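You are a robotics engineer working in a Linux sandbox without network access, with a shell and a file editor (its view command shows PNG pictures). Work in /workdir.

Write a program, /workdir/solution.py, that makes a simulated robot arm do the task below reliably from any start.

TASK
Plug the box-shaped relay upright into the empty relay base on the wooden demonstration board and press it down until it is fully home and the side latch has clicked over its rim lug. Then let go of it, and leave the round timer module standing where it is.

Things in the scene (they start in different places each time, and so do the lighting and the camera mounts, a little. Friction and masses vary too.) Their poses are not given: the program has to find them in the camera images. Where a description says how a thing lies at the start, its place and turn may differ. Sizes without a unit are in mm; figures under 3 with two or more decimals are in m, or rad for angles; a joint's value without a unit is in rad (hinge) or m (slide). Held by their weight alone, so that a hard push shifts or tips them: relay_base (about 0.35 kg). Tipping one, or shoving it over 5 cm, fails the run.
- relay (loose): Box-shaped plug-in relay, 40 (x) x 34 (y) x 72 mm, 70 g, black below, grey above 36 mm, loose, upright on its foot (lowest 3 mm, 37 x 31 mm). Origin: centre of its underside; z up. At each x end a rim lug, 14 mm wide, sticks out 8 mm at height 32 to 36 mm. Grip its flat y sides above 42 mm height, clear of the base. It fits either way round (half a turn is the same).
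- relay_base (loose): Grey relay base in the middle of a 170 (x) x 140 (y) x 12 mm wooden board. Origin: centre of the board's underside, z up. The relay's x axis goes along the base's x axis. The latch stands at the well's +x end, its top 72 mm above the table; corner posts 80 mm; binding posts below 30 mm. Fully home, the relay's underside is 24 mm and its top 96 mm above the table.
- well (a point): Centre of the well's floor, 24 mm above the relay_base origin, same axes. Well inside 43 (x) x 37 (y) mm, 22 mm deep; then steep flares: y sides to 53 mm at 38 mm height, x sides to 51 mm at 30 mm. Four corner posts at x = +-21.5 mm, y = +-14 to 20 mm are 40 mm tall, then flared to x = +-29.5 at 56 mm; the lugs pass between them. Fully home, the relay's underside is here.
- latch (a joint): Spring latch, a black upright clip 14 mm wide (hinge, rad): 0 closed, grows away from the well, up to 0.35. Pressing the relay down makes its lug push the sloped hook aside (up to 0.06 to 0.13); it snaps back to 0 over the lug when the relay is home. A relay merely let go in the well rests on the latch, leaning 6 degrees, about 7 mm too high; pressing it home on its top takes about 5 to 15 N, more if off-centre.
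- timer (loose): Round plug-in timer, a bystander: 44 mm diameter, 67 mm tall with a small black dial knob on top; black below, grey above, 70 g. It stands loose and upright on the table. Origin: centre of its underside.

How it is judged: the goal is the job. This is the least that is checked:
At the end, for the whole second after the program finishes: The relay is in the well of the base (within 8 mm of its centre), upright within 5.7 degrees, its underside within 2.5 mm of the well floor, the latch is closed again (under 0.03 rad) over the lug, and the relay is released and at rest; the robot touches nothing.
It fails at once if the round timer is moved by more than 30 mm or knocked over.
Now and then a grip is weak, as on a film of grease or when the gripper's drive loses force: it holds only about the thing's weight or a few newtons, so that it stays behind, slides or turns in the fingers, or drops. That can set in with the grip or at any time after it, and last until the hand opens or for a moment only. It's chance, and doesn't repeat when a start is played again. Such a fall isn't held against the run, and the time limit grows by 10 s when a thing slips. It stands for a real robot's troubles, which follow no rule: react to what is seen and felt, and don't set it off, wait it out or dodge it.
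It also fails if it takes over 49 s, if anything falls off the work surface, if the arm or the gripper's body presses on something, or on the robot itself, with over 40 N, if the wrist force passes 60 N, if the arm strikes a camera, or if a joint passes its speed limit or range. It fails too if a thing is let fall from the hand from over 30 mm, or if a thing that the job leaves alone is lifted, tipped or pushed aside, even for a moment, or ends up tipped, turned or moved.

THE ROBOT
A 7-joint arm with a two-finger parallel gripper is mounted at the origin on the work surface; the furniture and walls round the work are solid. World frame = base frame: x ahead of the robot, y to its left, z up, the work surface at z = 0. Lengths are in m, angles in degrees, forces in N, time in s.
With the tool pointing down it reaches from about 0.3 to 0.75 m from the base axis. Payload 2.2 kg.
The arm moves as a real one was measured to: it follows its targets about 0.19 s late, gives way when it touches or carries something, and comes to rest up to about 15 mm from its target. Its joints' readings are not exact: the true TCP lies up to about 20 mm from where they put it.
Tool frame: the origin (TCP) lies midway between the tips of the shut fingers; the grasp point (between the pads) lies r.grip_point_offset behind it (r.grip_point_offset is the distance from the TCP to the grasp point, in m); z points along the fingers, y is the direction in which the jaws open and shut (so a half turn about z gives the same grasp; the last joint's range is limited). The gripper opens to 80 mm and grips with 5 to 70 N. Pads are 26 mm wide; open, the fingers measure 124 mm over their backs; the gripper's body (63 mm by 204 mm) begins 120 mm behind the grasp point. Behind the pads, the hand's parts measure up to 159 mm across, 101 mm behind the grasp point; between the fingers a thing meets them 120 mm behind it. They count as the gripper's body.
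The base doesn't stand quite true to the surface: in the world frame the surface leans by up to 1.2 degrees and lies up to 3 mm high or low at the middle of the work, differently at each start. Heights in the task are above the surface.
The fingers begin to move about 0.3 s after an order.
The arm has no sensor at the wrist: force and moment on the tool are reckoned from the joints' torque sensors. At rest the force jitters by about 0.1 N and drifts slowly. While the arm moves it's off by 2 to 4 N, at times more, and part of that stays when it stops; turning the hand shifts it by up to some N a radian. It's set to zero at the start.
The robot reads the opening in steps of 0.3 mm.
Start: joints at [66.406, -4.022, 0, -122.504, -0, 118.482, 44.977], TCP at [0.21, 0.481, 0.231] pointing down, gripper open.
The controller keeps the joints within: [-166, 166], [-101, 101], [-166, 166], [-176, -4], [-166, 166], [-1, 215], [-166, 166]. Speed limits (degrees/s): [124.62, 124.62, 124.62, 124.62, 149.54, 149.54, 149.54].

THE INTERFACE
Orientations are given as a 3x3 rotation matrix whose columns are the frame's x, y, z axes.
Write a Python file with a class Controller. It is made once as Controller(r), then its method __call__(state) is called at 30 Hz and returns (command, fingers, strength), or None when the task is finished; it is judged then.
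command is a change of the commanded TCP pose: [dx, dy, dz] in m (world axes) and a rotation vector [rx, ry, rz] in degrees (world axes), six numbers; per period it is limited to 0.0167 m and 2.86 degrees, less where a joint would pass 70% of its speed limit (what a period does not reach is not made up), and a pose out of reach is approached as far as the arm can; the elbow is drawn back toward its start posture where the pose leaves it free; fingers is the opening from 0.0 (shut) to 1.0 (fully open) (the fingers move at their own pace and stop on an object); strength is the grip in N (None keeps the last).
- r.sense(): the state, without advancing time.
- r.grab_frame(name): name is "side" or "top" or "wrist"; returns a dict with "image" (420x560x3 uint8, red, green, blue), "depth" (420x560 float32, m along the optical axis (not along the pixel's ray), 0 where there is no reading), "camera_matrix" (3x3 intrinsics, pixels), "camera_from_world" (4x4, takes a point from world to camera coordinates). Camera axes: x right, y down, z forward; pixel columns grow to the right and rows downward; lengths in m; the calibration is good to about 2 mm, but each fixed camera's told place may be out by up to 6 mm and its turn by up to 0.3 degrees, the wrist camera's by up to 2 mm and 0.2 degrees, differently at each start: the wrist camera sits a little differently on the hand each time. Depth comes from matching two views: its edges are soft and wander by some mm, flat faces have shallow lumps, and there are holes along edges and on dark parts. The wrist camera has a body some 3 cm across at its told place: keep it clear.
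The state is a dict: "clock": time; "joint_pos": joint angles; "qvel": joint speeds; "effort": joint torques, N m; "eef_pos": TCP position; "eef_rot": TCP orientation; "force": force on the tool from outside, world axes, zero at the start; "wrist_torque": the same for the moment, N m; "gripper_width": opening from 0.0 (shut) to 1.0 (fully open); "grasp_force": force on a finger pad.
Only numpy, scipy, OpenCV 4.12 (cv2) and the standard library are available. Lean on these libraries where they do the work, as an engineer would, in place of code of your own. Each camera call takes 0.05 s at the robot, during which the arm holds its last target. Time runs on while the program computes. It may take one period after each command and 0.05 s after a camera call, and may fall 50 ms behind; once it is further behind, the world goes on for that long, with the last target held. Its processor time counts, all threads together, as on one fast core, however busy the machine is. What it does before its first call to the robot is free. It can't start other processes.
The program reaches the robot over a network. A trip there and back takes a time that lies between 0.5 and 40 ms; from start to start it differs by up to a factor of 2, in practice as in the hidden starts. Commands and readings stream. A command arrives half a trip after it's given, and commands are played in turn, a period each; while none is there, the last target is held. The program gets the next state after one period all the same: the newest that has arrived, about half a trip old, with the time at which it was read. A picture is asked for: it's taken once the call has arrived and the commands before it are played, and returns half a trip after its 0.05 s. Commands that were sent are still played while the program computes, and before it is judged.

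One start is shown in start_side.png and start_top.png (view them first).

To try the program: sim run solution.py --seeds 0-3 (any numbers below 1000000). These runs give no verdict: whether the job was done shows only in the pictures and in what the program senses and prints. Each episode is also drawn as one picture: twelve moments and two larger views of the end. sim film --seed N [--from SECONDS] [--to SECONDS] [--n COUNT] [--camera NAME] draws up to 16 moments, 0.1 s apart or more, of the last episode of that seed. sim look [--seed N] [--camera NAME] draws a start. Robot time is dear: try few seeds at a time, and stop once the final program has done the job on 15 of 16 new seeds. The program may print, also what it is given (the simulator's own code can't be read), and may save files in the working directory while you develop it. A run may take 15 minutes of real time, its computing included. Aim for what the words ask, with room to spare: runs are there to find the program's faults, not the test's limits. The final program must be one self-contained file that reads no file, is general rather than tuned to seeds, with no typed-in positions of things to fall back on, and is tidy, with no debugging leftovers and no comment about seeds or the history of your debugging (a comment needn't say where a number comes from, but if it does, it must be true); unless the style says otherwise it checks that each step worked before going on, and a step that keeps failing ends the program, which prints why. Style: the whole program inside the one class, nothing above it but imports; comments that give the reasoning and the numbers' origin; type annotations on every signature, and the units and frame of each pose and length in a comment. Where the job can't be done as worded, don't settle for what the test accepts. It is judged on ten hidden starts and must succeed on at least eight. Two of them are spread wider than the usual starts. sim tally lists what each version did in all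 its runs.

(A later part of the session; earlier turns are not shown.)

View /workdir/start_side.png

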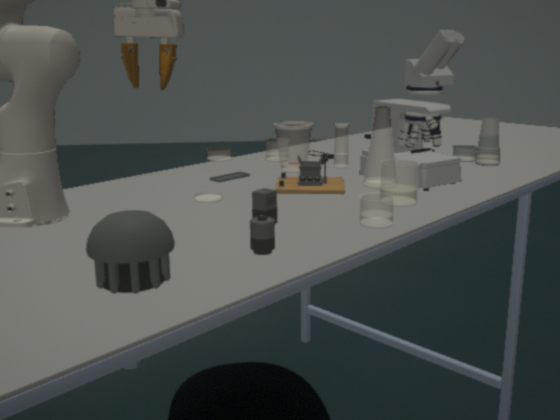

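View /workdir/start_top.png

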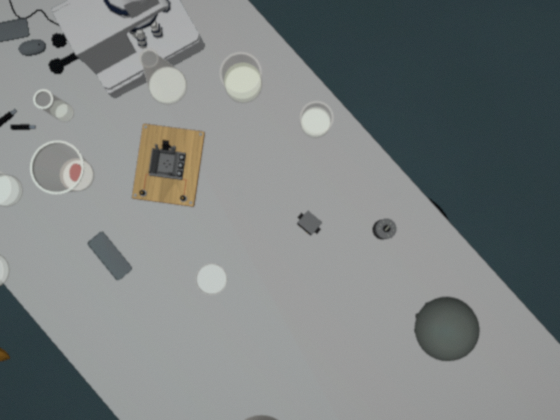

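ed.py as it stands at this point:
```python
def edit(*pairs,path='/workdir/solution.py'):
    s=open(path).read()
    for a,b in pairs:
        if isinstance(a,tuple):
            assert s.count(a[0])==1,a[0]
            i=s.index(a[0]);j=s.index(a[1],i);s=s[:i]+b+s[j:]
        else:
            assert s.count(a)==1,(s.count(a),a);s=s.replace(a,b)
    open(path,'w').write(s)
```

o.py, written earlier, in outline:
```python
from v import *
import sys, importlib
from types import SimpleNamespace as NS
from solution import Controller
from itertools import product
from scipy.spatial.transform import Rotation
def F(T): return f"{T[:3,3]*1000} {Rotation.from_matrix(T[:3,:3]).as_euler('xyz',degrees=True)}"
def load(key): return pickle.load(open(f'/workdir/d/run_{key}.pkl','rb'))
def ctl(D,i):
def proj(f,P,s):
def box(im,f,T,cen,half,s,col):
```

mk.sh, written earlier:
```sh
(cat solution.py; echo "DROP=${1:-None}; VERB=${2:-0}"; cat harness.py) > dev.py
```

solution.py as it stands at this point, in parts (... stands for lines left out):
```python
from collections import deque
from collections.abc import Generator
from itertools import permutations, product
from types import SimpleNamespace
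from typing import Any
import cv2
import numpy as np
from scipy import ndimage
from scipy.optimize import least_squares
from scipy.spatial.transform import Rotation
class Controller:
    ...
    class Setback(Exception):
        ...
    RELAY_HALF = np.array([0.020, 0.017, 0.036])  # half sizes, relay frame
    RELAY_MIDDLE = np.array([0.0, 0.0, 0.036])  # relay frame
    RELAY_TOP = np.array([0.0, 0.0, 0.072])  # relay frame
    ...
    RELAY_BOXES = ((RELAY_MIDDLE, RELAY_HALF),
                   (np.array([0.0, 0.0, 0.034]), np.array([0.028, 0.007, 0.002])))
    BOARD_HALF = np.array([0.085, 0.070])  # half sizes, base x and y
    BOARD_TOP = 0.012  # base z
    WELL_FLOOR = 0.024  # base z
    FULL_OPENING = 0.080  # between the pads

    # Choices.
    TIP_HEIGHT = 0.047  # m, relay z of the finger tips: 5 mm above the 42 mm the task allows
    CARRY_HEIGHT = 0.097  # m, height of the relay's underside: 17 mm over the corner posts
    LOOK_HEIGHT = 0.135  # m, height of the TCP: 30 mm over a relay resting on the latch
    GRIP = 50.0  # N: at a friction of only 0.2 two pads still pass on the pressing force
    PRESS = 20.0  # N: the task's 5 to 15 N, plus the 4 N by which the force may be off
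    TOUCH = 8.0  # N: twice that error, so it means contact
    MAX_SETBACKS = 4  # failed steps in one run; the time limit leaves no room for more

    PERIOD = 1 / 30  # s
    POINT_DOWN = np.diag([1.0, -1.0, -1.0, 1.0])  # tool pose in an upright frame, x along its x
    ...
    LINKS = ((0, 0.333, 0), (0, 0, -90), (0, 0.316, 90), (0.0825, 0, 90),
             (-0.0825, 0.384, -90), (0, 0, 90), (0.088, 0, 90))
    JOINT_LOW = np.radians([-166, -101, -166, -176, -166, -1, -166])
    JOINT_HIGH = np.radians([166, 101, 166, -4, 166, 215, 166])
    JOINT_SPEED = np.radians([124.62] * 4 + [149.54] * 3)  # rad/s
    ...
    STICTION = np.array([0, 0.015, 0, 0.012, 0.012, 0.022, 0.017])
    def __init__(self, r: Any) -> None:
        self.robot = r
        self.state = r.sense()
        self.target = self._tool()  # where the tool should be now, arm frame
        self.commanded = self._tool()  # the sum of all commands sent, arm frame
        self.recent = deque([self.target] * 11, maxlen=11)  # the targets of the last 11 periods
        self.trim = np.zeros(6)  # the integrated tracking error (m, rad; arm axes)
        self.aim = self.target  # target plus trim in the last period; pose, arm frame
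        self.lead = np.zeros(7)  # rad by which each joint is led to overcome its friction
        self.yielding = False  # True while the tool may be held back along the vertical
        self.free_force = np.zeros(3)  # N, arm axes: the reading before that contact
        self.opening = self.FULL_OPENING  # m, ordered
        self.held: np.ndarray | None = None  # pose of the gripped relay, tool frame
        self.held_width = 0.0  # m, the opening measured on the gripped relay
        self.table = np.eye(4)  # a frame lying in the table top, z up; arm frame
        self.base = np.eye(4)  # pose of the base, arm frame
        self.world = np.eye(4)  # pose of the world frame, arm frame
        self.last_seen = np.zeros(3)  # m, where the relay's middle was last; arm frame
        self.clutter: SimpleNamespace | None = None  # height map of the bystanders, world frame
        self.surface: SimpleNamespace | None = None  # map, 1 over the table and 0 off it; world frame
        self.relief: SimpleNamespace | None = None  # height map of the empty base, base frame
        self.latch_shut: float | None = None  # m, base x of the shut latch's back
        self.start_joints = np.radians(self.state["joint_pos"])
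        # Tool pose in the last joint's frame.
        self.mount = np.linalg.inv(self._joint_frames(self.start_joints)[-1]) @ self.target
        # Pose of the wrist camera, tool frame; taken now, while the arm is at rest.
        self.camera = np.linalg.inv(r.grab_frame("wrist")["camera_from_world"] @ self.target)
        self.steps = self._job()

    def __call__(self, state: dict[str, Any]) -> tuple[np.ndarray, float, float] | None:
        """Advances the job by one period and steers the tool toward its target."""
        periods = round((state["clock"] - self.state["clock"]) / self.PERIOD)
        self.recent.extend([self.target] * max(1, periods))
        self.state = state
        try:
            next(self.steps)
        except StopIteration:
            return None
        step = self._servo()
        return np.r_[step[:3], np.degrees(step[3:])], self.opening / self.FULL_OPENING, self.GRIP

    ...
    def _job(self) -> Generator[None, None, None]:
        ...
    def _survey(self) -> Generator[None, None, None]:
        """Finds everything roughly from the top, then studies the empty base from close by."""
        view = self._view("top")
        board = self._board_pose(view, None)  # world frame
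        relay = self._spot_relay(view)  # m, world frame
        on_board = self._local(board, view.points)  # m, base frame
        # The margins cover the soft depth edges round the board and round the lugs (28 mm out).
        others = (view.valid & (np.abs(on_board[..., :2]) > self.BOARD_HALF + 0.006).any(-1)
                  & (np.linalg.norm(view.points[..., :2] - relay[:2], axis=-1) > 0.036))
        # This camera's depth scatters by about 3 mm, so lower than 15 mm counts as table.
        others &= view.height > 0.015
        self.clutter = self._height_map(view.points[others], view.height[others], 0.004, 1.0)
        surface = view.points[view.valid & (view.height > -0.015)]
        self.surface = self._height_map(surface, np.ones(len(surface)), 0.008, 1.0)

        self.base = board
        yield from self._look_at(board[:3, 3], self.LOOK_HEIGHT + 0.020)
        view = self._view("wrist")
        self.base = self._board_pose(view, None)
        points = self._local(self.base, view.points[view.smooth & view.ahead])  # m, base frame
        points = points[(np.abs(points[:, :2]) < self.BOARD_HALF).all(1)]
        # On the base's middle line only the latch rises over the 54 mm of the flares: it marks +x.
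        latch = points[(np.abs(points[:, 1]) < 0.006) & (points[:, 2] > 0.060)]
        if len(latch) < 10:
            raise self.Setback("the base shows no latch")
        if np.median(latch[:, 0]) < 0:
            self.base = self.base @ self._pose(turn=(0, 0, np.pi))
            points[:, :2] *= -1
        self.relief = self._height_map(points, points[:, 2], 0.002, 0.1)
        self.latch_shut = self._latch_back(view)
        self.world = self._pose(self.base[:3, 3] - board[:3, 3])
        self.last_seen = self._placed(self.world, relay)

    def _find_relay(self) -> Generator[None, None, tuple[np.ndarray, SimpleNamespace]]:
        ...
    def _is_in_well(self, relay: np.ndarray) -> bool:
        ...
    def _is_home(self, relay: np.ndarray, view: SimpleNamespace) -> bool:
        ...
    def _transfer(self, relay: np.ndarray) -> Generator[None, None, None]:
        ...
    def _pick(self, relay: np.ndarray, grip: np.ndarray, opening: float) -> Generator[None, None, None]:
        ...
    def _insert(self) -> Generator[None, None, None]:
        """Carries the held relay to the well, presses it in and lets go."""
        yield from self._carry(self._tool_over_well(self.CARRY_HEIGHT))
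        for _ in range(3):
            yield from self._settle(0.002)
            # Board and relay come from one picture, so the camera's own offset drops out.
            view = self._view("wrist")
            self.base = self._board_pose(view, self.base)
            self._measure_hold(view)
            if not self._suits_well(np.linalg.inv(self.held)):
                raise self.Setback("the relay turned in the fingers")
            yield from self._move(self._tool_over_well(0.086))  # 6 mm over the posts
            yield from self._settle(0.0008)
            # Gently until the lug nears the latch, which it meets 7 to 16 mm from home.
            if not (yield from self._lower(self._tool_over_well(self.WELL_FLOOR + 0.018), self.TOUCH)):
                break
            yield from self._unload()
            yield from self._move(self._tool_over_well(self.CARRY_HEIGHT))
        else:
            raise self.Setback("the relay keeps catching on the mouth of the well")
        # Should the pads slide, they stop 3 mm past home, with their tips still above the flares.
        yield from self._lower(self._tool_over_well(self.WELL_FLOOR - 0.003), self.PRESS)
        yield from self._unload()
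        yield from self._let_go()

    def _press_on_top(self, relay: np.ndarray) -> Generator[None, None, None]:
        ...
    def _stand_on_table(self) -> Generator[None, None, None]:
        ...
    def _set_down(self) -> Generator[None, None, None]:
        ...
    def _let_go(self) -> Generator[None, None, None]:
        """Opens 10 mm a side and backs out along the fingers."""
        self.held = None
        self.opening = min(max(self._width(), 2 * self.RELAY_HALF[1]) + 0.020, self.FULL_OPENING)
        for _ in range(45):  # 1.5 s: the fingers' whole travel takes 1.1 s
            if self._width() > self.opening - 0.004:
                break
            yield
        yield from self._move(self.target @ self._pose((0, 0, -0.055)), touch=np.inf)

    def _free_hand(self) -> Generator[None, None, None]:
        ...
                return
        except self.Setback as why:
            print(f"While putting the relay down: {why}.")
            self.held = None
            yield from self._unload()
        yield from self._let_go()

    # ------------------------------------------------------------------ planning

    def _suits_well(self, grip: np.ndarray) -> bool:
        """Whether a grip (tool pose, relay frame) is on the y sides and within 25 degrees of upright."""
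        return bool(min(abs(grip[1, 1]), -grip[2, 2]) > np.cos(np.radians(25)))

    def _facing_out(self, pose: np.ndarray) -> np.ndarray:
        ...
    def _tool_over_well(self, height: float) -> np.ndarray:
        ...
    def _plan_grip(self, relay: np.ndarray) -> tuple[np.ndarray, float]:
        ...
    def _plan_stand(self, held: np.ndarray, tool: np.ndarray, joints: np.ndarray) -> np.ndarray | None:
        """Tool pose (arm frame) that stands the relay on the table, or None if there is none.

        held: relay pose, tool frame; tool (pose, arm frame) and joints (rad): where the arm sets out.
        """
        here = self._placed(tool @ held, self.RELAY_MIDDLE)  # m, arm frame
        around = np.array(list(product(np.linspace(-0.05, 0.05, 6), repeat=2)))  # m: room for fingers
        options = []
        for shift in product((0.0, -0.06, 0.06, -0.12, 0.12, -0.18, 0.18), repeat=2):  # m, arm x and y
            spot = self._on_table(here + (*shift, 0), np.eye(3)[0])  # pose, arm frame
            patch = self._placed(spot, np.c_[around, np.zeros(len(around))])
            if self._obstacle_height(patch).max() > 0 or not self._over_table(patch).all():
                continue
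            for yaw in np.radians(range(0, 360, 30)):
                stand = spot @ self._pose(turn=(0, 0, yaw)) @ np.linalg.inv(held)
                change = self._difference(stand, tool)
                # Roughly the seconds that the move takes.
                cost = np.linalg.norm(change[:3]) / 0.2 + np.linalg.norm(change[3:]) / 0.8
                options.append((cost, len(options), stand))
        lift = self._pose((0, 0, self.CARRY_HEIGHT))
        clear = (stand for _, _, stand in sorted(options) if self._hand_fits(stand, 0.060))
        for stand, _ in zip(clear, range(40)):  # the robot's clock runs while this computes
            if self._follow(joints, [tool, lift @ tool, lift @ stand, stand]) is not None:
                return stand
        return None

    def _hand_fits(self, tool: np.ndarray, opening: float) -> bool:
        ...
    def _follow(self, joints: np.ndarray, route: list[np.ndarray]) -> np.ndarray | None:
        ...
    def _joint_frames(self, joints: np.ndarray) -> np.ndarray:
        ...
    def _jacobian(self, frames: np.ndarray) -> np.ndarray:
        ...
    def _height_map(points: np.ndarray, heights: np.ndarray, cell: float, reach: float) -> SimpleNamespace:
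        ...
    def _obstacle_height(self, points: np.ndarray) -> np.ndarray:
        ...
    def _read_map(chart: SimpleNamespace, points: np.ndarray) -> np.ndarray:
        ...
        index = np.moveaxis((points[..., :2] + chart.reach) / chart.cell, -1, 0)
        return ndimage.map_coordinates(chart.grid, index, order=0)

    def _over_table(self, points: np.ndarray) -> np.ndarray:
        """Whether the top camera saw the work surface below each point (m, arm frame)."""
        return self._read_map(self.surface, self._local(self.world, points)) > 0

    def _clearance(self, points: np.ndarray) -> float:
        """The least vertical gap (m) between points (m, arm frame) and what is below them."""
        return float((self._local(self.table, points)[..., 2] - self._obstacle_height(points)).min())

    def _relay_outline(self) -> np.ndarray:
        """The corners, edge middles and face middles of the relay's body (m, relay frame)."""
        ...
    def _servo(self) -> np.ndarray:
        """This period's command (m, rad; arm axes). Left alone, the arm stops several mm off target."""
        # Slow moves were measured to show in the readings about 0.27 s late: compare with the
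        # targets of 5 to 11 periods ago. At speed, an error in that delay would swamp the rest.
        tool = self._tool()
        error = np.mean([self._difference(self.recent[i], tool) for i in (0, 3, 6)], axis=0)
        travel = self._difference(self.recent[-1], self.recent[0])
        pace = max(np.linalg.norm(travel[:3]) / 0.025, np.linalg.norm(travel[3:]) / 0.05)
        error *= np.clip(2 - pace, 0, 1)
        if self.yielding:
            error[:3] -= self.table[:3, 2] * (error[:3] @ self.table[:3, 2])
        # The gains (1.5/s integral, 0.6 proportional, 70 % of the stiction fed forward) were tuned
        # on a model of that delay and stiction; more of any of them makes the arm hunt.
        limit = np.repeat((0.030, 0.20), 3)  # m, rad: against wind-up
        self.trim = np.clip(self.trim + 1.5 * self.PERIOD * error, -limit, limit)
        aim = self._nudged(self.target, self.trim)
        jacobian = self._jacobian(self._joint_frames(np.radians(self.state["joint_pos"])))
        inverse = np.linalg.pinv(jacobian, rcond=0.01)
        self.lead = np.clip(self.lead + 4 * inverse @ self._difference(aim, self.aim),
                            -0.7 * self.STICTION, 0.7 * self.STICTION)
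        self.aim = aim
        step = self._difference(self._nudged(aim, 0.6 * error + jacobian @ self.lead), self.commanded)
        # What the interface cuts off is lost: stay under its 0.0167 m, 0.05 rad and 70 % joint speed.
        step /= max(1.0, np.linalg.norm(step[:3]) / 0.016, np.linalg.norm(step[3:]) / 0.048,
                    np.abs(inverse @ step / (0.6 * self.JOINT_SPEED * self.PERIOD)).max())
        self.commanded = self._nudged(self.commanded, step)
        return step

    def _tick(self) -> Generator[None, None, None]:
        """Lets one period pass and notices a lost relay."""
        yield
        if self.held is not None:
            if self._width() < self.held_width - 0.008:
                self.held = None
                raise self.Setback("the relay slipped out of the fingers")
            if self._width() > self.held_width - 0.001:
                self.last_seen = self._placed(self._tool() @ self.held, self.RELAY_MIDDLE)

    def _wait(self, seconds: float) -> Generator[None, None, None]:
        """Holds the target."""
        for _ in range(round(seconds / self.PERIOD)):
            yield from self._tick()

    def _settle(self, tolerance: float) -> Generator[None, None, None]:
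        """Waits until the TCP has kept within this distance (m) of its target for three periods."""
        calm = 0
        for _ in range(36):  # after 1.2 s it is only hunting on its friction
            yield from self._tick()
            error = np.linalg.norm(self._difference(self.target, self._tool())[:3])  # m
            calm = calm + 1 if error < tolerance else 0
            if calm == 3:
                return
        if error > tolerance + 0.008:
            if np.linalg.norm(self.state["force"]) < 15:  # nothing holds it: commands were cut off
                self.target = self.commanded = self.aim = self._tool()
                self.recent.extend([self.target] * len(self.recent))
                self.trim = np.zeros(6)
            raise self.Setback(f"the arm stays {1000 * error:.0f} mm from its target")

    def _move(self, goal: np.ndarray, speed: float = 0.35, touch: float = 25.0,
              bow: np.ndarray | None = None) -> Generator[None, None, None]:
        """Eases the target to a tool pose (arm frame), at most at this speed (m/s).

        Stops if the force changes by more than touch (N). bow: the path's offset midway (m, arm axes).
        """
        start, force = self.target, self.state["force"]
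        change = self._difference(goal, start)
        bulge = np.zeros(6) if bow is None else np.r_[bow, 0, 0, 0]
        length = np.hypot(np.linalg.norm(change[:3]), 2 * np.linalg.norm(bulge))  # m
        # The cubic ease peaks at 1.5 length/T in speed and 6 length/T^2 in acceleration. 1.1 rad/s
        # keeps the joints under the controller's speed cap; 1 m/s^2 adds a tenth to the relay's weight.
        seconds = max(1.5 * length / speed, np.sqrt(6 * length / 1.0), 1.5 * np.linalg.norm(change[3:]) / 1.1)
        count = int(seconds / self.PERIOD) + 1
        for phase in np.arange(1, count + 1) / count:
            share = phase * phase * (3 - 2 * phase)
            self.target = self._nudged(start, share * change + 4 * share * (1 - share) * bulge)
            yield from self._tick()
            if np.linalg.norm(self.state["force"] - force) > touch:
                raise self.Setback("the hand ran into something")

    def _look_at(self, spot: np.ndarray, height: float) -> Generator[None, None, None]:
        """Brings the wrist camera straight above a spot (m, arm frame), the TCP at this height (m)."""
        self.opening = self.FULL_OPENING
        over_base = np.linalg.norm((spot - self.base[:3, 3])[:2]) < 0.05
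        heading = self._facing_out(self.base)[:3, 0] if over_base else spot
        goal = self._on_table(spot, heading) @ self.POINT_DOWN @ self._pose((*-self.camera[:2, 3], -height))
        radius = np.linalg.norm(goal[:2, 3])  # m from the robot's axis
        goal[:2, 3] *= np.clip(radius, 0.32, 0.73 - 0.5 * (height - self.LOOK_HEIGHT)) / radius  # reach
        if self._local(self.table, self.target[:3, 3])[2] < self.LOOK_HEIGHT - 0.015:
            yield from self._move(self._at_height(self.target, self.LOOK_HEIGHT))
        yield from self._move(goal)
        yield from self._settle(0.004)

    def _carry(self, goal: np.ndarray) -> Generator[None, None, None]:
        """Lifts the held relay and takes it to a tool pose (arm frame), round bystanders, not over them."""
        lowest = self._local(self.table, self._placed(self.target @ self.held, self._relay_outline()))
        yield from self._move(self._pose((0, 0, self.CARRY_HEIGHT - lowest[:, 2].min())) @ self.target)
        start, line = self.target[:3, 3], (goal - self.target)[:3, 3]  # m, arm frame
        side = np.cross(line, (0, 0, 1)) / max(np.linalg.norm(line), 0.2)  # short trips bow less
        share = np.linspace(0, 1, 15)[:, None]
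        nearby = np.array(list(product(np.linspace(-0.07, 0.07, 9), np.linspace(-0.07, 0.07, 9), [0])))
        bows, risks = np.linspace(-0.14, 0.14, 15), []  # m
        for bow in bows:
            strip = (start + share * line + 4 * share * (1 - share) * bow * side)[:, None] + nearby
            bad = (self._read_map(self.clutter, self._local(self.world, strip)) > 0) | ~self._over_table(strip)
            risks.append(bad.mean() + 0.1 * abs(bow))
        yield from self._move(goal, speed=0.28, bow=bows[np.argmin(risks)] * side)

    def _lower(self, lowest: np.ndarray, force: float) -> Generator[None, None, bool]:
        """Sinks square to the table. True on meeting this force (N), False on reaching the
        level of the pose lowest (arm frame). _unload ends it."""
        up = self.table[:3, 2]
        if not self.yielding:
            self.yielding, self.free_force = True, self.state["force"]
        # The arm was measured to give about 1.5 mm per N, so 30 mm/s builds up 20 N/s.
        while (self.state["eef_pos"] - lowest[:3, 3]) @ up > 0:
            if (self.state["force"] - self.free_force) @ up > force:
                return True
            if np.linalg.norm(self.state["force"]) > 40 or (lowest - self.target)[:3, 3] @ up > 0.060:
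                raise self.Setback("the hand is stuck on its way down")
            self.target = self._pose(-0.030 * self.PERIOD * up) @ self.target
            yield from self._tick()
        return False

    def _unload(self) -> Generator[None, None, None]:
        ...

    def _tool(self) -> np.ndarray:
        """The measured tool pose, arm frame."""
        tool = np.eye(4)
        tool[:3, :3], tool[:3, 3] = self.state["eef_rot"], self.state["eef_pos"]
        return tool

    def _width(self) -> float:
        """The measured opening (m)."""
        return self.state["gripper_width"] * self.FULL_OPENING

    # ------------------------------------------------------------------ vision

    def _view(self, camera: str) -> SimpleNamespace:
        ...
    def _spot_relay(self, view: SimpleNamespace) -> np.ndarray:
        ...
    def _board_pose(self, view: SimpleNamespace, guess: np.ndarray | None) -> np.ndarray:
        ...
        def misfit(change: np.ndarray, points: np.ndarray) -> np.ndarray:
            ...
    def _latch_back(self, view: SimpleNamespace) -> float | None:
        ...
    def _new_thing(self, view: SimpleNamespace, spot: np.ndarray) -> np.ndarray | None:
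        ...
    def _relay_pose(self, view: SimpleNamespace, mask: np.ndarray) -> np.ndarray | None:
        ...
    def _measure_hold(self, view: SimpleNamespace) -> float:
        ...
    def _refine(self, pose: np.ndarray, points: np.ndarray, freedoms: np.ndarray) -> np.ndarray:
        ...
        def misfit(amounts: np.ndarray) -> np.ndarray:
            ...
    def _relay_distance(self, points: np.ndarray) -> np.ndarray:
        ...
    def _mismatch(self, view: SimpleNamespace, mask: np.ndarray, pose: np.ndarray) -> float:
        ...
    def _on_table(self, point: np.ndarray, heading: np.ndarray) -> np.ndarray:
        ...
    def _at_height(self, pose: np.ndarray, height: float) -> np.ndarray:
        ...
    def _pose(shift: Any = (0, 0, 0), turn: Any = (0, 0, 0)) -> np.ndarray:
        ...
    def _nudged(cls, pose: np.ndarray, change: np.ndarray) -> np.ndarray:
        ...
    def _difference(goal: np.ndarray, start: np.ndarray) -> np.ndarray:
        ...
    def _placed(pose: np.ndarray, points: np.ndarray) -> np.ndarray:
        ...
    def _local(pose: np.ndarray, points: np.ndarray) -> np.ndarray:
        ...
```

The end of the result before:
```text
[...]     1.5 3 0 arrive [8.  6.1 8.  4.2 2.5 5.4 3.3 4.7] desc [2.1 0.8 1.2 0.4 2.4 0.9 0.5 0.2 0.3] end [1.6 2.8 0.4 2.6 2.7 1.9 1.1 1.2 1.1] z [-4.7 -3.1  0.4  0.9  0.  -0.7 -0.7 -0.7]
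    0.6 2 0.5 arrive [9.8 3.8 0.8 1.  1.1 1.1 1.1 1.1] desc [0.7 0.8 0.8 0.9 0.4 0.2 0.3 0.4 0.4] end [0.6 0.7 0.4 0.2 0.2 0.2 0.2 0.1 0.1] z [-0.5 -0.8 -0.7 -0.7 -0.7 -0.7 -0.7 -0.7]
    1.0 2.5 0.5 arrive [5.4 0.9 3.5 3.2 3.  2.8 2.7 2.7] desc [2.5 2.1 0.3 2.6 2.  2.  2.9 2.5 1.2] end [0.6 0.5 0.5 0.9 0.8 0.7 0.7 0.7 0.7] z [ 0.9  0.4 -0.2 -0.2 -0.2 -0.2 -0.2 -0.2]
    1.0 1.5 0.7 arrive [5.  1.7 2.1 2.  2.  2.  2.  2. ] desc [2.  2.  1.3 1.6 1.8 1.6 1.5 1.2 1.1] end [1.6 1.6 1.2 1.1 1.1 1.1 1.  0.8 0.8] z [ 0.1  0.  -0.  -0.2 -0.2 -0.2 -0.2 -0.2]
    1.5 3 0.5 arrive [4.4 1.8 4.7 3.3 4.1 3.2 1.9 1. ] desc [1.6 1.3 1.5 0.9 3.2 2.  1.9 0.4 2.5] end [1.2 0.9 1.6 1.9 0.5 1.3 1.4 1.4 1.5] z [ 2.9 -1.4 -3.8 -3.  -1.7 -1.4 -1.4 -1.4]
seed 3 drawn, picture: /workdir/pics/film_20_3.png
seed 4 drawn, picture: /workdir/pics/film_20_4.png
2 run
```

```bash
cd /workdir; python3 - <<'E'
from ed import edit
edit(
('''        self.aim = self.target  # target plus trim in the last period; pose, arm frame
''',''),
('self.target = self.commanded = self.aim = self._tool()','self.target = self.commanded = self._tool()'),
(('        # Slow moves were measured','        travel ='),'''        # With the network the readings trail the targets by about 0.23 s: compare with the targets
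        # of 4 to 10 periods ago. At speed, an error in that delay would swamp the rest.
        tool = self._tool()
        error = np.mean([self._difference(self.recent[i], tool) for i in (1, 4, 7)], axis=0)
'''),
(('        # The gains (1.5/s','        # What the interface'),'''        # Of the gains tried in free air, 0.6 proportional and 2/s integral, with half the stiction
        # fed forward along each joint's motion, tracked best (about 1 mm); higher ones hunt.
        limit = np.repeat((0.030, 0.20), 3)  # m, rad: against wind-up
        self.trim = np.clip(self.trim + 2.0 * self.PERIOD * error, -limit, limit)
        jacobian = self._jacobian(self._joint_frames(np.radians(self.state["joint_pos"])))
        inverse = np.linalg.pinv(jacobian, rcond=0.01)
        self.lead = np.clip(self.lead + 2 * inverse @ self._difference(self.target, self.recent[-1]),
                            -self.STICTION / 2, self.STICTION / 2)
        wanted = self._nudged(self.target, self.trim + 0.6 * error + jacobian @ self.lead)
        step = self._difference(wanted, self.commanded)
'''),
('TIP_HEIGHT = 0.047  # m, relay z of the finger tips: 5 mm','TIP_HEIGHT = 0.046  # m, relay z of the finger tips: 4 mm'),
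('LOOK_HEIGHT = 0.135  # m, height of the TCP: 30 mm over a relay resting on the latch','LOOK_HEIGHT = 0.150  # m, height of the TCP: clears even a relay lying across the posts'),
('self._look_at(board[:3, 3], self.LOOK_HEIGHT + 0.020)','self._look_at(board[:3, 3], self.LOOK_HEIGHT)'),
('''        self.free_force =''','''        self.readings = deque([self.state] * 5, maxlen=5)  # the last five states
        self.free_force ='''),
('''        self.state = state
''','''        self.state = state
        self.readings.append(state)
'''),
(('    def _tick','    def _wait'),'''    def _tick(self) -> Generator[None, None, None]:
        """Lets one period pass and notices a lost relay."""
        yield
        if self.held is None:
            return
        if self._width() < self.held_width - 0.008:
            self.held = None
            raise self.Setback("the relay slipped out of the fingers")
        if self._width() > self.held_width - 0.002:
            self.last_seen = self._placed(self._tool() @ self.held, self.RELAY_MIDDLE)

    def _watching_grip(self, motion: Generator[None, None, None]) -> Generator[None, None, None]:
        """Runs a motion, but breaks off if the grip goes slack where the relay can be stood down."""
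        for _ in motion:
            if self._felt("grasp_force") < 0.3 * self.GRIP:
                relay = self.target @ self.held  # pose, arm frame
                if relay[2, 2] > np.cos(np.radians(10)) and self._is_free(relay[:3, 3]):
                    raise self.Setback("the grip went slack")
            yield

'''),
('''        yield from self._move(self._pose((0, 0, self.CARRY_HEIGHT - lowest[:, 2].min())) @ self.target)
''','''        lifted = self._pose((0, 0, self.CARRY_HEIGHT - lowest[:, 2].min())) @ self.target
        yield from self._watching_grip(self._move(lifted))
'''),
('yield from self._move(goal, speed=0.28, bow=bows[np.argmin(risks)] * side)','yield from self._watching_grip(self._move(goal, speed=0.28, bow=bows[np.argmin(risks)] * side))'),
('''        around = np.array(list(product(np.linspace(-0.05, 0.05, 6), repeat=2)))  # m: room for fingers
''',''),
(('            patch = self._placed(spot','                continue\n            for yaw'),'''            if not self._is_free(spot[:3, 3]):
'''),
('''    def _clearance(''','''    def _is_free(self, spot: np.ndarray) -> bool:
        """Whether there is bare table for 50 mm round a spot (m, arm frame): room for open fingers."""
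        steps = np.linspace(-0.05, 0.05, 7)  # m
        patch = spot + np.array(list(product(steps, steps, [0])))
        return bool(self._obstacle_height(patch).max() == 0 and self._over_table(patch).all())

    def _clearance('''),
('''    def _width(self)''','''    def _felt(self, name: str = "force") -> np.ndarray:
        """A force reading (N) as the median of the last five, which drops the spike of a knock."""
        return np.median([state[name] for state in self.readings], axis=0)

    def _width(self)'''),
('if np.linalg.norm(self.state["force"]) < 15:','if np.linalg.norm(self._felt()) < 15:'),
('start, force = self.target, self.state["force"]','start, force = self.target, self._felt()'),
('''            if np.linalg.norm(self.state["force"] - force) > touch:
''','''            if np.linalg.norm(self._felt() - force) > touch:
                self.yielding = True
'''),
('True, self.state["force"]','True, self._felt()'),
('if (self.state["force"] - self.free_force) @ up','if (self._felt() - self.free_force) @ up'),
('np.linalg.norm(self.state["force"]) > 40','np.linalg.norm(self._felt()) > 45'),
('''        yield from self._move(self.target @ self._pose((0, 0, -0.055)), touch=np.inf)
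''','''        if self._local(self.table, self.target[:3, 3])[2] < self.LOOK_HEIGHT - 0.015:
            yield from self._move(self.target @ self._pose((0, 0, -0.070)), touch=np.inf)
'''),
(('        try:\n            yield from self._unload()','    # ------------------------------------------------------------------ planning'),'''        try:
            if self.yielding:
                yield from self._unload()
            yield from self._let_go() if self.held is None else self._set_down()
        except self.Setback as why:
            print(f"While putting it down, {why}.")
            self.held = None
            yield from self._unload()
            yield from self._let_go()

'''),
)
E
sh mk.sh "'carry'" 0; sim run dev.py --seeds 4-7
```

```text
seed 4: ran (20.14 s, 0.39 s of it while the program computed)
  peaks (forces smoothed over 0.04 s; joint_speed as a share of its limit): {'wrist_N': 3.31, 'joint_speed': 0.43}
  printed:
    4.49 2 relay [ 624.3 -188.8   12.1] [   1.    -0.6 -120.4] [0.03, 0.24, 0.85] hint [ 628.8 -177.9   80.2]
    4.49 grip [ 0.  0. 46.] [180.   0. 180.] 0.058 cpu 0.01
    6.83 3 relay [ 623.7 -191.5   11.5] [   1.6   -0.7 -118.8] [0.03, 0.33, 0.81] hint [ 623.9 -188.1   48.1]
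    Setback at 11.3 s: the grip went slack.
    While putting it down, the relay slipped out of the fingers.
    17.31 7 relay [ 634.5 -234.3   38.1] [ 86.9 -51.5  12.6] [0.02, 0.03, 0.1] hint [ 621.9 -189.2  136.5]
    Setback at 17.3 s: the hand cannot get at the relay without touching something.
    18.23 8 relay [ 634.9 -236.    38.2] [ 87.2 -50.6  12.2] [0.02, 0.02, 0.11] hint [ 640.8 -269.8   39.3]
    Setback at 18.2 s: the hand cannot get at the relay without touching something.
    18.59 9 relay [ 634.4 -233.3   37.9] [ 86.5 -51.7  12.8] [0.03, 0.05, 0.11] hint [ 641.2 -271.4   39.3]
    Setback at 18.6 s: the hand cannot get at the relay without touching something.
    Giving up after these 4 setbacks.
    18.59 END key 32499
seed 5: ran (31.42 s, 0.35 s of it while the program computed)
  peaks (forces smoothed over 0.04 s; joint_speed as a share of its limit): {'wrist_N': 3.86, 'joint_speed': 0.66}
  printed:
    4.02 2 relay [ 440.3 -139.3    5.5] [   0.7    1.9 -146. ] [0.04, 0.28, 0.87] hint [ 441.6 -133.7   75.6]
    4.02 grip [ 0.  0. 46.] [180.   0. 180.] 0.058 cpu 0.01
    5.78 3 relay [ 439.2 -139.5    4.6] [-1.  -1.6 35.1] [0.04, 0.26, 0.83] hint [ 439.  -139.6   41.5]
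    9.04 4 hold [-1.2 -1.2 44.8] [180.    0.3 180. ] 2.1 31.8 49.9
    Setback at 10.3 s: the grip went slack.
    While putting it down, the relay slipped out of the fingers.
    15.38 7 relay [491.5 -91.1  42.8] [172.8 -79.   12.2] [0.08, 0.1, 0.35] hint [ 435.7 -138.3  130.5]
    15.38 grip [ 0.   0.  52.9] [180. -60. 180.] 0.058 cpu 0.04
    18.60 8 relay [490.2 -94.7  38.1] [174.5 -79.4  14.3] [0.01, 0.05, 0.21] hint [526.7 -88.1  35.9]
    21.94 9 hold [-43.9  -0.9  26.6] [180.   60.1 180. ] 2.1 32.3 15.6
    22.55 10 hold [-37.6  -0.7  36.2] [180.   56.9 180. ] 11.5 33.6 2.0
    Setback at 22.6 s: the relay slid in the fingers as they lifted it.
    23.19 lower False left [-1.7  0.1 -0.8] F [ 0.7 -0.1  0.7]
    Setback at 27.8 s: the arm stays 182 mm from its target.
    Setback at 30.1 s: the arm stays 222 mm from its target.
    Giving up after these 4 setbacks.
    30.09 END key 35051
seed 6: ran (34.45 s, 0.16 s of it while the program computed)
  peaks (forces smoothed over 0.04 s; joint_speed as a share of its limit): {'wrist_N': 24.44, 'joint_speed': 0.37}
  printed:
    4.29 2 relay [ 419.6 -194.1   13. ] [  0.5  -0.1 -70.7] [0.03, 0.29, 0.86] hint [ 428.  -188.7   87.5]
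    4.29 grip [ 0.  0. 46.] [180.   0.   0.] 0.058 cpu 0.01
    6.03 3 relay [ 419.5 -197.3   12.7] [ -0.5   0.8 101.8] [0.03, 0.28, 0.84] hint [ 419.3 -194.2   49. ]
    Setback at 9.9 s: the grip went slack.
    11.31 lower True left [-0.2 -0.1  3.3] F [-0.7 -0.6  9.2]
    14.97 6 relay [ 421.7 -196.    14. ] [  0.7  -0.4 -80.9] [0.04, 0.23, 0.87] hint [ 422.5 -196.5   51.8]
    14.97 grip [ 0.  0. 46.] [180.   0.   0.] 0.058 cpu 0.01
    16.97 7 relay [ 422.  -197.8   12.9] [  0.3  -1.2 -80.9] [0.05, 0.31, 0.82] hint [ 421.3 -195.8   50. ]
    20.19 8 hold [-1.9 -0.5 45.2] [180.   -0.4   0. ] 2.1 31.0 49.9
    24.12 board moved [ 0.4 -3.7 -1.2] [-0.5 -0.2 -0.2]
    27.58 lower False left [-0.3  0.1 -0.7] F [-0.4 -0.3  0.7]
    29.38 lower True left [0.6 0.1 2.5] F [-6.5 -3.  21.3]
    32.98 11 relay [589.6 139.9  39.1] [ -0.5   1.4 176.7] [0.03, 0.14, 0.61] hint [590.2 137.9  76.9]
    32.98 board moved [1.8 3.5 1.6] [0.3 0.1 0.7]
    32.98 SEAT [-0.8  0.1 24. ] [ -0.3   0.4 179.6] top [-1.3 -0.3 96. ] latch [42.1 42.3]
    Done: the relay is home and the latch is shut.
    32.98 END key 64668
seed 7: ran (19.92 s, 0.62 s of it while the program computed)
  peaks (forces smoothed over 0.04 s; joint_speed as a share of its limit): {'wrist_N': 1.97, 'joint_speed': 0.39}
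  printed:
    4.64 2 relay [ 625.7 -226.    12.6] [   2.2    0.4 -107.5] [0.04, 0.31, 0.88] hint [ 626.1 -219.6   82.4]
    4.64 grip [ 0.  0. 46.] [180.   0.   0.] 0.058 cpu 0.01
    7.28 3 relay [ 626.4 -228.1   11.9] [-1.4 -0.2 74.8] [0.03, 0.31, 0.86] hint [ 624.3 -225.8   48.6]
    10.49 4 hold [-1.  -1.8 45.2] [180.    0.3   0. ] 2.2 31.5 50.0
    Setback at 14.1 s: the relay slipped out of the fingers.
    17.27 7 relay [544.2  33.2  50. ] [-178.1  -75.2 -177.5] [0.07, 0.07, 0.29] hint [606.4  26.1 148.3]
    Setback at 17.3 s: the hand cannot get at the relay without touching something.
    18.05 8 relay [544.2  31.6  50. ] [ 177.   -75.3 -175.6] [0.07, 0.08, 0.21] hint [509.5  30.5  40.9]
    Setback at 18.1 s: the hand cannot get at the relay without touching something.
    18.42 9 relay [544.3  29.9  49.9] [ 177.7  -75.3 -178.8] [0.07, 0.09, 0.24] hint [509.4  30.9  40.9]
    Setback at 18.4 s: the hand cannot get at the relay without touching something.
    Giving up after these 4 setbacks.
    18.42 END key 60870
seed 4 drawn, picture: /workdir/pics/film_24_4.png
seed 5 drawn, picture: /workdir/pics/film_24_5.png
seed 6 drawn, picture: /workdir/pics/film_24_6.png
seed 7 drawn, picture: /workdir/pics/film_24_7.png
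4 run
```

```bash
cd /workdir; cat > m.py <<'E'
from o import *
ims=[draw(load(a.split(':')[0]),int(a.split(':')[1]),1)[0] for a in sys.argv[1:]]
while len(ims)%3: ims.append(ims[0]*0)
cv2.imwrite('a.png',np.vstack([np.hstack(ims[i:i+3]) for i in range(0,len(ims),3)]))
E
python3 m.py 32499:6 32499:7 60870:7 35051:7 35051:8 35051:9; python3 - <<'E'
from o import *
for l in load(35051)[0][::10]:
    if l['clock']>15: print(round(l['clock'],1),l['joint_pos'],l['eef_pos']*1000,F(l['target']),round(l['grasp_force']))
E
```

View /workdir/a.png

View /workdir/pics/film_24_5.png

```text
15.1 [ -16.6  -15.1    8.3 -146.1    2.9  133.4   45.8] [437.4 -64.3 160.3] [457.8 -57.4 157. ] [-179.8   -1.4   -9.7] 0
15.6 [ -15.6   -9.8    8.3 -141.7    2.6  133.4   45.8] [461.6 -56.4 153.4] [460.6 -58.  157.1] [-179.9   -0.4   -9.3] 0
16.0 [ -15.1   -7.9    8.2 -137.7    0.7  127.2   45.8] [456.  -57.6 158.2] [499.9 -66.6 158.1] [178.3  13.8  -4.9] 0
16.3 [ -13.5    8.3    7.9 -115.    -3.9  107.6   45.5] [490.2 -63.6 168.2] [552.  -78.1 159.3] [177.7  32.7   1. ] 0
16.6 [-11.   29.    7.5 -88.7  -7.7  86.6  42.8] [516.  -71.3 153.4] [574.5 -83.  159.3] [178.2  40.9   3.9] 0
17.0 [ -8.1  47.2   6.3 -65.1 -10.1  70.2  39.6] [528.8 -75.6 128.9] [574.5 -83.  117.4] [178.2  40.9   3.9] 0
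17.3 [ -6.7  56.9   5.3 -49.3 -10.8  66.5  38.5] [567.3 -81.1 114.8] [574.5 -83.   70.9] [178.2  40.9   3.9] 0
17.6 [ -6.5  58.9   4.7 -49.1 -10.8  68.7  38.5] [571.5 -84.9  90.4] [574.5 -83.   69. ] [178.2  40.9   3.9] 0
18.0 [ -5.5  63.1   3.4 -45.3 -10.4  68.6  37.6] [574.6 -84.8  65.5] [574.5 -83.   69. ] [178.2  40.9   3.9] 0
18.3 [ -5.1  63.2   2.3 -43.4  -9.3  67.2  36.9] [577.3 -84.1  76.3] [574.5 -83.   69. ] [178.2  40.9   3.9] 0
18.8 [ -4.4  64.1   0.9 -42.8  -8.4  66.9  36.3] [575.1 -83.2  70.4] [573.5 -83.   67.6] [178.2  40.9   4.4] 0
19.1 [ -4.1  63.3   0.7 -44.5  -8.4  68.6  34.3] [578.4 -82.2  68.1] [564.3 -82.7  55.2] [178.7  40.6   8.1] 0
19.5 [ -3.   59.5  -0.3 -53.7  -8.4  73.8  33.6] [566.8 -79.6  52.6] [553.2 -84.7  42.1] [178.7  40.6   8.1] 0
19.8 [ -2.9  56.   -1.3 -62.2  -8.4  78.6  33.6] [552.  -87.4  40.3] [542.1 -86.7  28.9] [178.7  40.6   8.1] 0
20.1 [ -2.9  54.2  -1.4 -67.2  -8.4  81.6  33.6] [539.9 -88.1  28.7] [541.7 -86.8  28.4] [178.7  40.6   8.1] 0
20.5 [ -2.7  53.7  -1.7 -67.7  -8.3  81.8  33.6] [540.7 -88.8  31.8] [541.7 -86.8  28.4] [178.7  40.6   8.1] 0
20.8 [ -2.5  53.7  -2.  -67.8  -8.   81.9  33.6] [539.9 -87.8  30.7] [541.7 -86.8  28.4] [178.7  40.6   8.1] 0
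21.1 [ -2.4  53.7  -2.2 -67.8  -7.8  82.   33.6] [540.1 -87.4  30.6] [541.7 -86.8  28.4] [178.7  40.6   8.1] 0
21.5 [ -2.2  53.7  -2.4 -67.8  -7.6  82.   33.6] [540.1 -87.   30.6] [541.7 -86.8  28.4] [178.7  40.6   8.1] 0
21.8 [ -2.2  53.7  -2.5 -67.8  -7.4  82.   33.6] [540.2 -87.   30.5] [541.7 -86.8  28.4] [178.7  40.6   8.1] 50
22.2 [ -2.1  53.7  -2.7 -67.8  -7.3  82.   33.6] [540.  -86.8  30. ] [541.7 -86.8  42.5] [178.7  40.6   8.1] 2
22.6 [ -2.   53.4  -2.8 -67.3  -7.3  80.8  33.6] [539.5 -87.   38.7] [541.7 -86.8  45.4] [178.7  40.6   8.1] 2
23.0 [ -1.9  53.1  -2.8 -67.2  -7.2  80.4  33.6] [539.8 -86.1  42.6] [542.  -86.8  35.4] [178.7  40.6   8.1] 2
23.3 [ -1.9  54.1  -2.9 -67.2  -7.2  81.7  33.6] [540.7 -86.5  29.6] [542.1 -86.8  31.9] [178.7  40.6   8.1] 2
23.6 [ -1.9  54.2  -2.9 -66.9  -7.1  81.8  33.6] [542.9 -86.4  29.7] [542.  -86.8  32.5] [178.7  40.6   8.1] 2
24.0 [ -1.9  54.2  -3.  -66.9  -7.1  81.8  33.6] [543.3 -86.5  30. ] [542.  -86.8  32.5] [178.7  40.6   8.1] 2
24.3 [ -1.8  54.2  -3.  -66.8  -7.1  81.8  33.6] [543.8 -87.   30.3] [546.7 -86.   38. ] [178.7  40.6   8.1] 0
24.6 [ -1.7  55.   -3.  -62.9  -6.8  77.6  33. ] [546.8 -83.6  49.5] [577.2 -80.5  74.2] [178.7  40.6   8.1] 0
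25.0 [ -1.6  62.9  -3.1 -43.3  -6.1  64.8  31.9] [567.6 -76.1  87.1] [586.9 -78.8  93. ] [178.7  40.6   8.1] 0
25.3 [ -1.2  68.2  -4.8 -30.5  -5.7  60.1  30.7] [586.9 -80.3 103.2] [586.9 -78.8 141.4] [178.7  40.6   8.1] 0
25.6 [ -0.7  66.3  -6.2 -26.8  -5.4  55.3  29.7] [585.1 -79.5 151.5] [581.9 -77.9 156.6] [178.4  38.9   7.2] 0
26.0 [ -1.   69.4  -6.5 -18.8  -4.7  50.6  29.6] [582.4 -76.  166.7] [539.  -70.3 155.4] [177.6  24.2   0.8] 0
26.3 [-2.9 73.4 -5.9 -8.3 -2.7 50.  32.5] [600.8 -78.1 172.5] [485.7 -60.9 153.9] [178.9   6.1  -6.4] 0
26.6 [-3.3 74.  -5.4 -6.3 -2.2 50.1 34.3] [606.  -76.5 175. ] [463.1 -56.9 153.3] [-179.8   -1.6   -9.5] 0
27.0 [-3.8 74.  -4.8 -5.3 -1.5 51.5 36. ] [616.2 -76.1 177.1] [463.1 -56.9 153.3] [-179.8   -1.6   -9.5] 0
27.3 [-4.3 74.  -4.3 -4.6 -1.  52.9 37.5] [626.1 -76.4 178.6] [463.1 -56.9 153.3] [-179.8   -1.6   -9.5] 0
27.6 [-4.7 74.  -3.9 -4.  -0.4 54.4 39.3] [636.1 -75.7 180.4] [463.1 -56.9 153.3] [-179.8   -1.6   -9.5] 0
28.0 [-5.  73.7 -3.4 -3.8  0.2 55.7 41.3] [645.3 -74.4 183.8] [630.2 -73.9 180.3] [178.1  21.   -2.9] 0
28.3 [-5.1 73.7 -3.2 -3.8  0.5 55.9 42.2] [646.6 -72.8 184.2] [560.9 -66.8 169.1] [178.7  11.6  -5.6] 0
28.6 [-5.3 73.4 -3.  -3.8  0.8 56.8 42.9] [652.3 -73.4 187.3] [485.  -59.1 156.9] [179.8   1.4  -8.6] 0
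29.0 [-5.5 73.  -2.9 -3.8  1.1 57.7 43.6] [658.3 -74.1 191.5] [463.1 -56.9 153.3] [-179.8   -1.6   -9.5] 0
29.3 [-5.7 72.6 -2.8 -3.8  1.4 58.5 44.2] [663.9 -74.7 195.1] [463.1 -56.9 153.3] [-179.8   -1.6   -9.5] 0
29.6 [-5.8 72.4 -2.7 -3.8  1.7 59.6 44.8] [670.3 -75.1 197.8] [463.1 -56.9 153.3] [-179.8   -1.6   -9.5] 0
30.0 [-5.9 72.2 -2.7 -3.8  1.9 60.7 45.6] [677.  -74.7 199.9] [463.1 -56.9 153.3] [-179.8   -1.6   -9.5] 0
```

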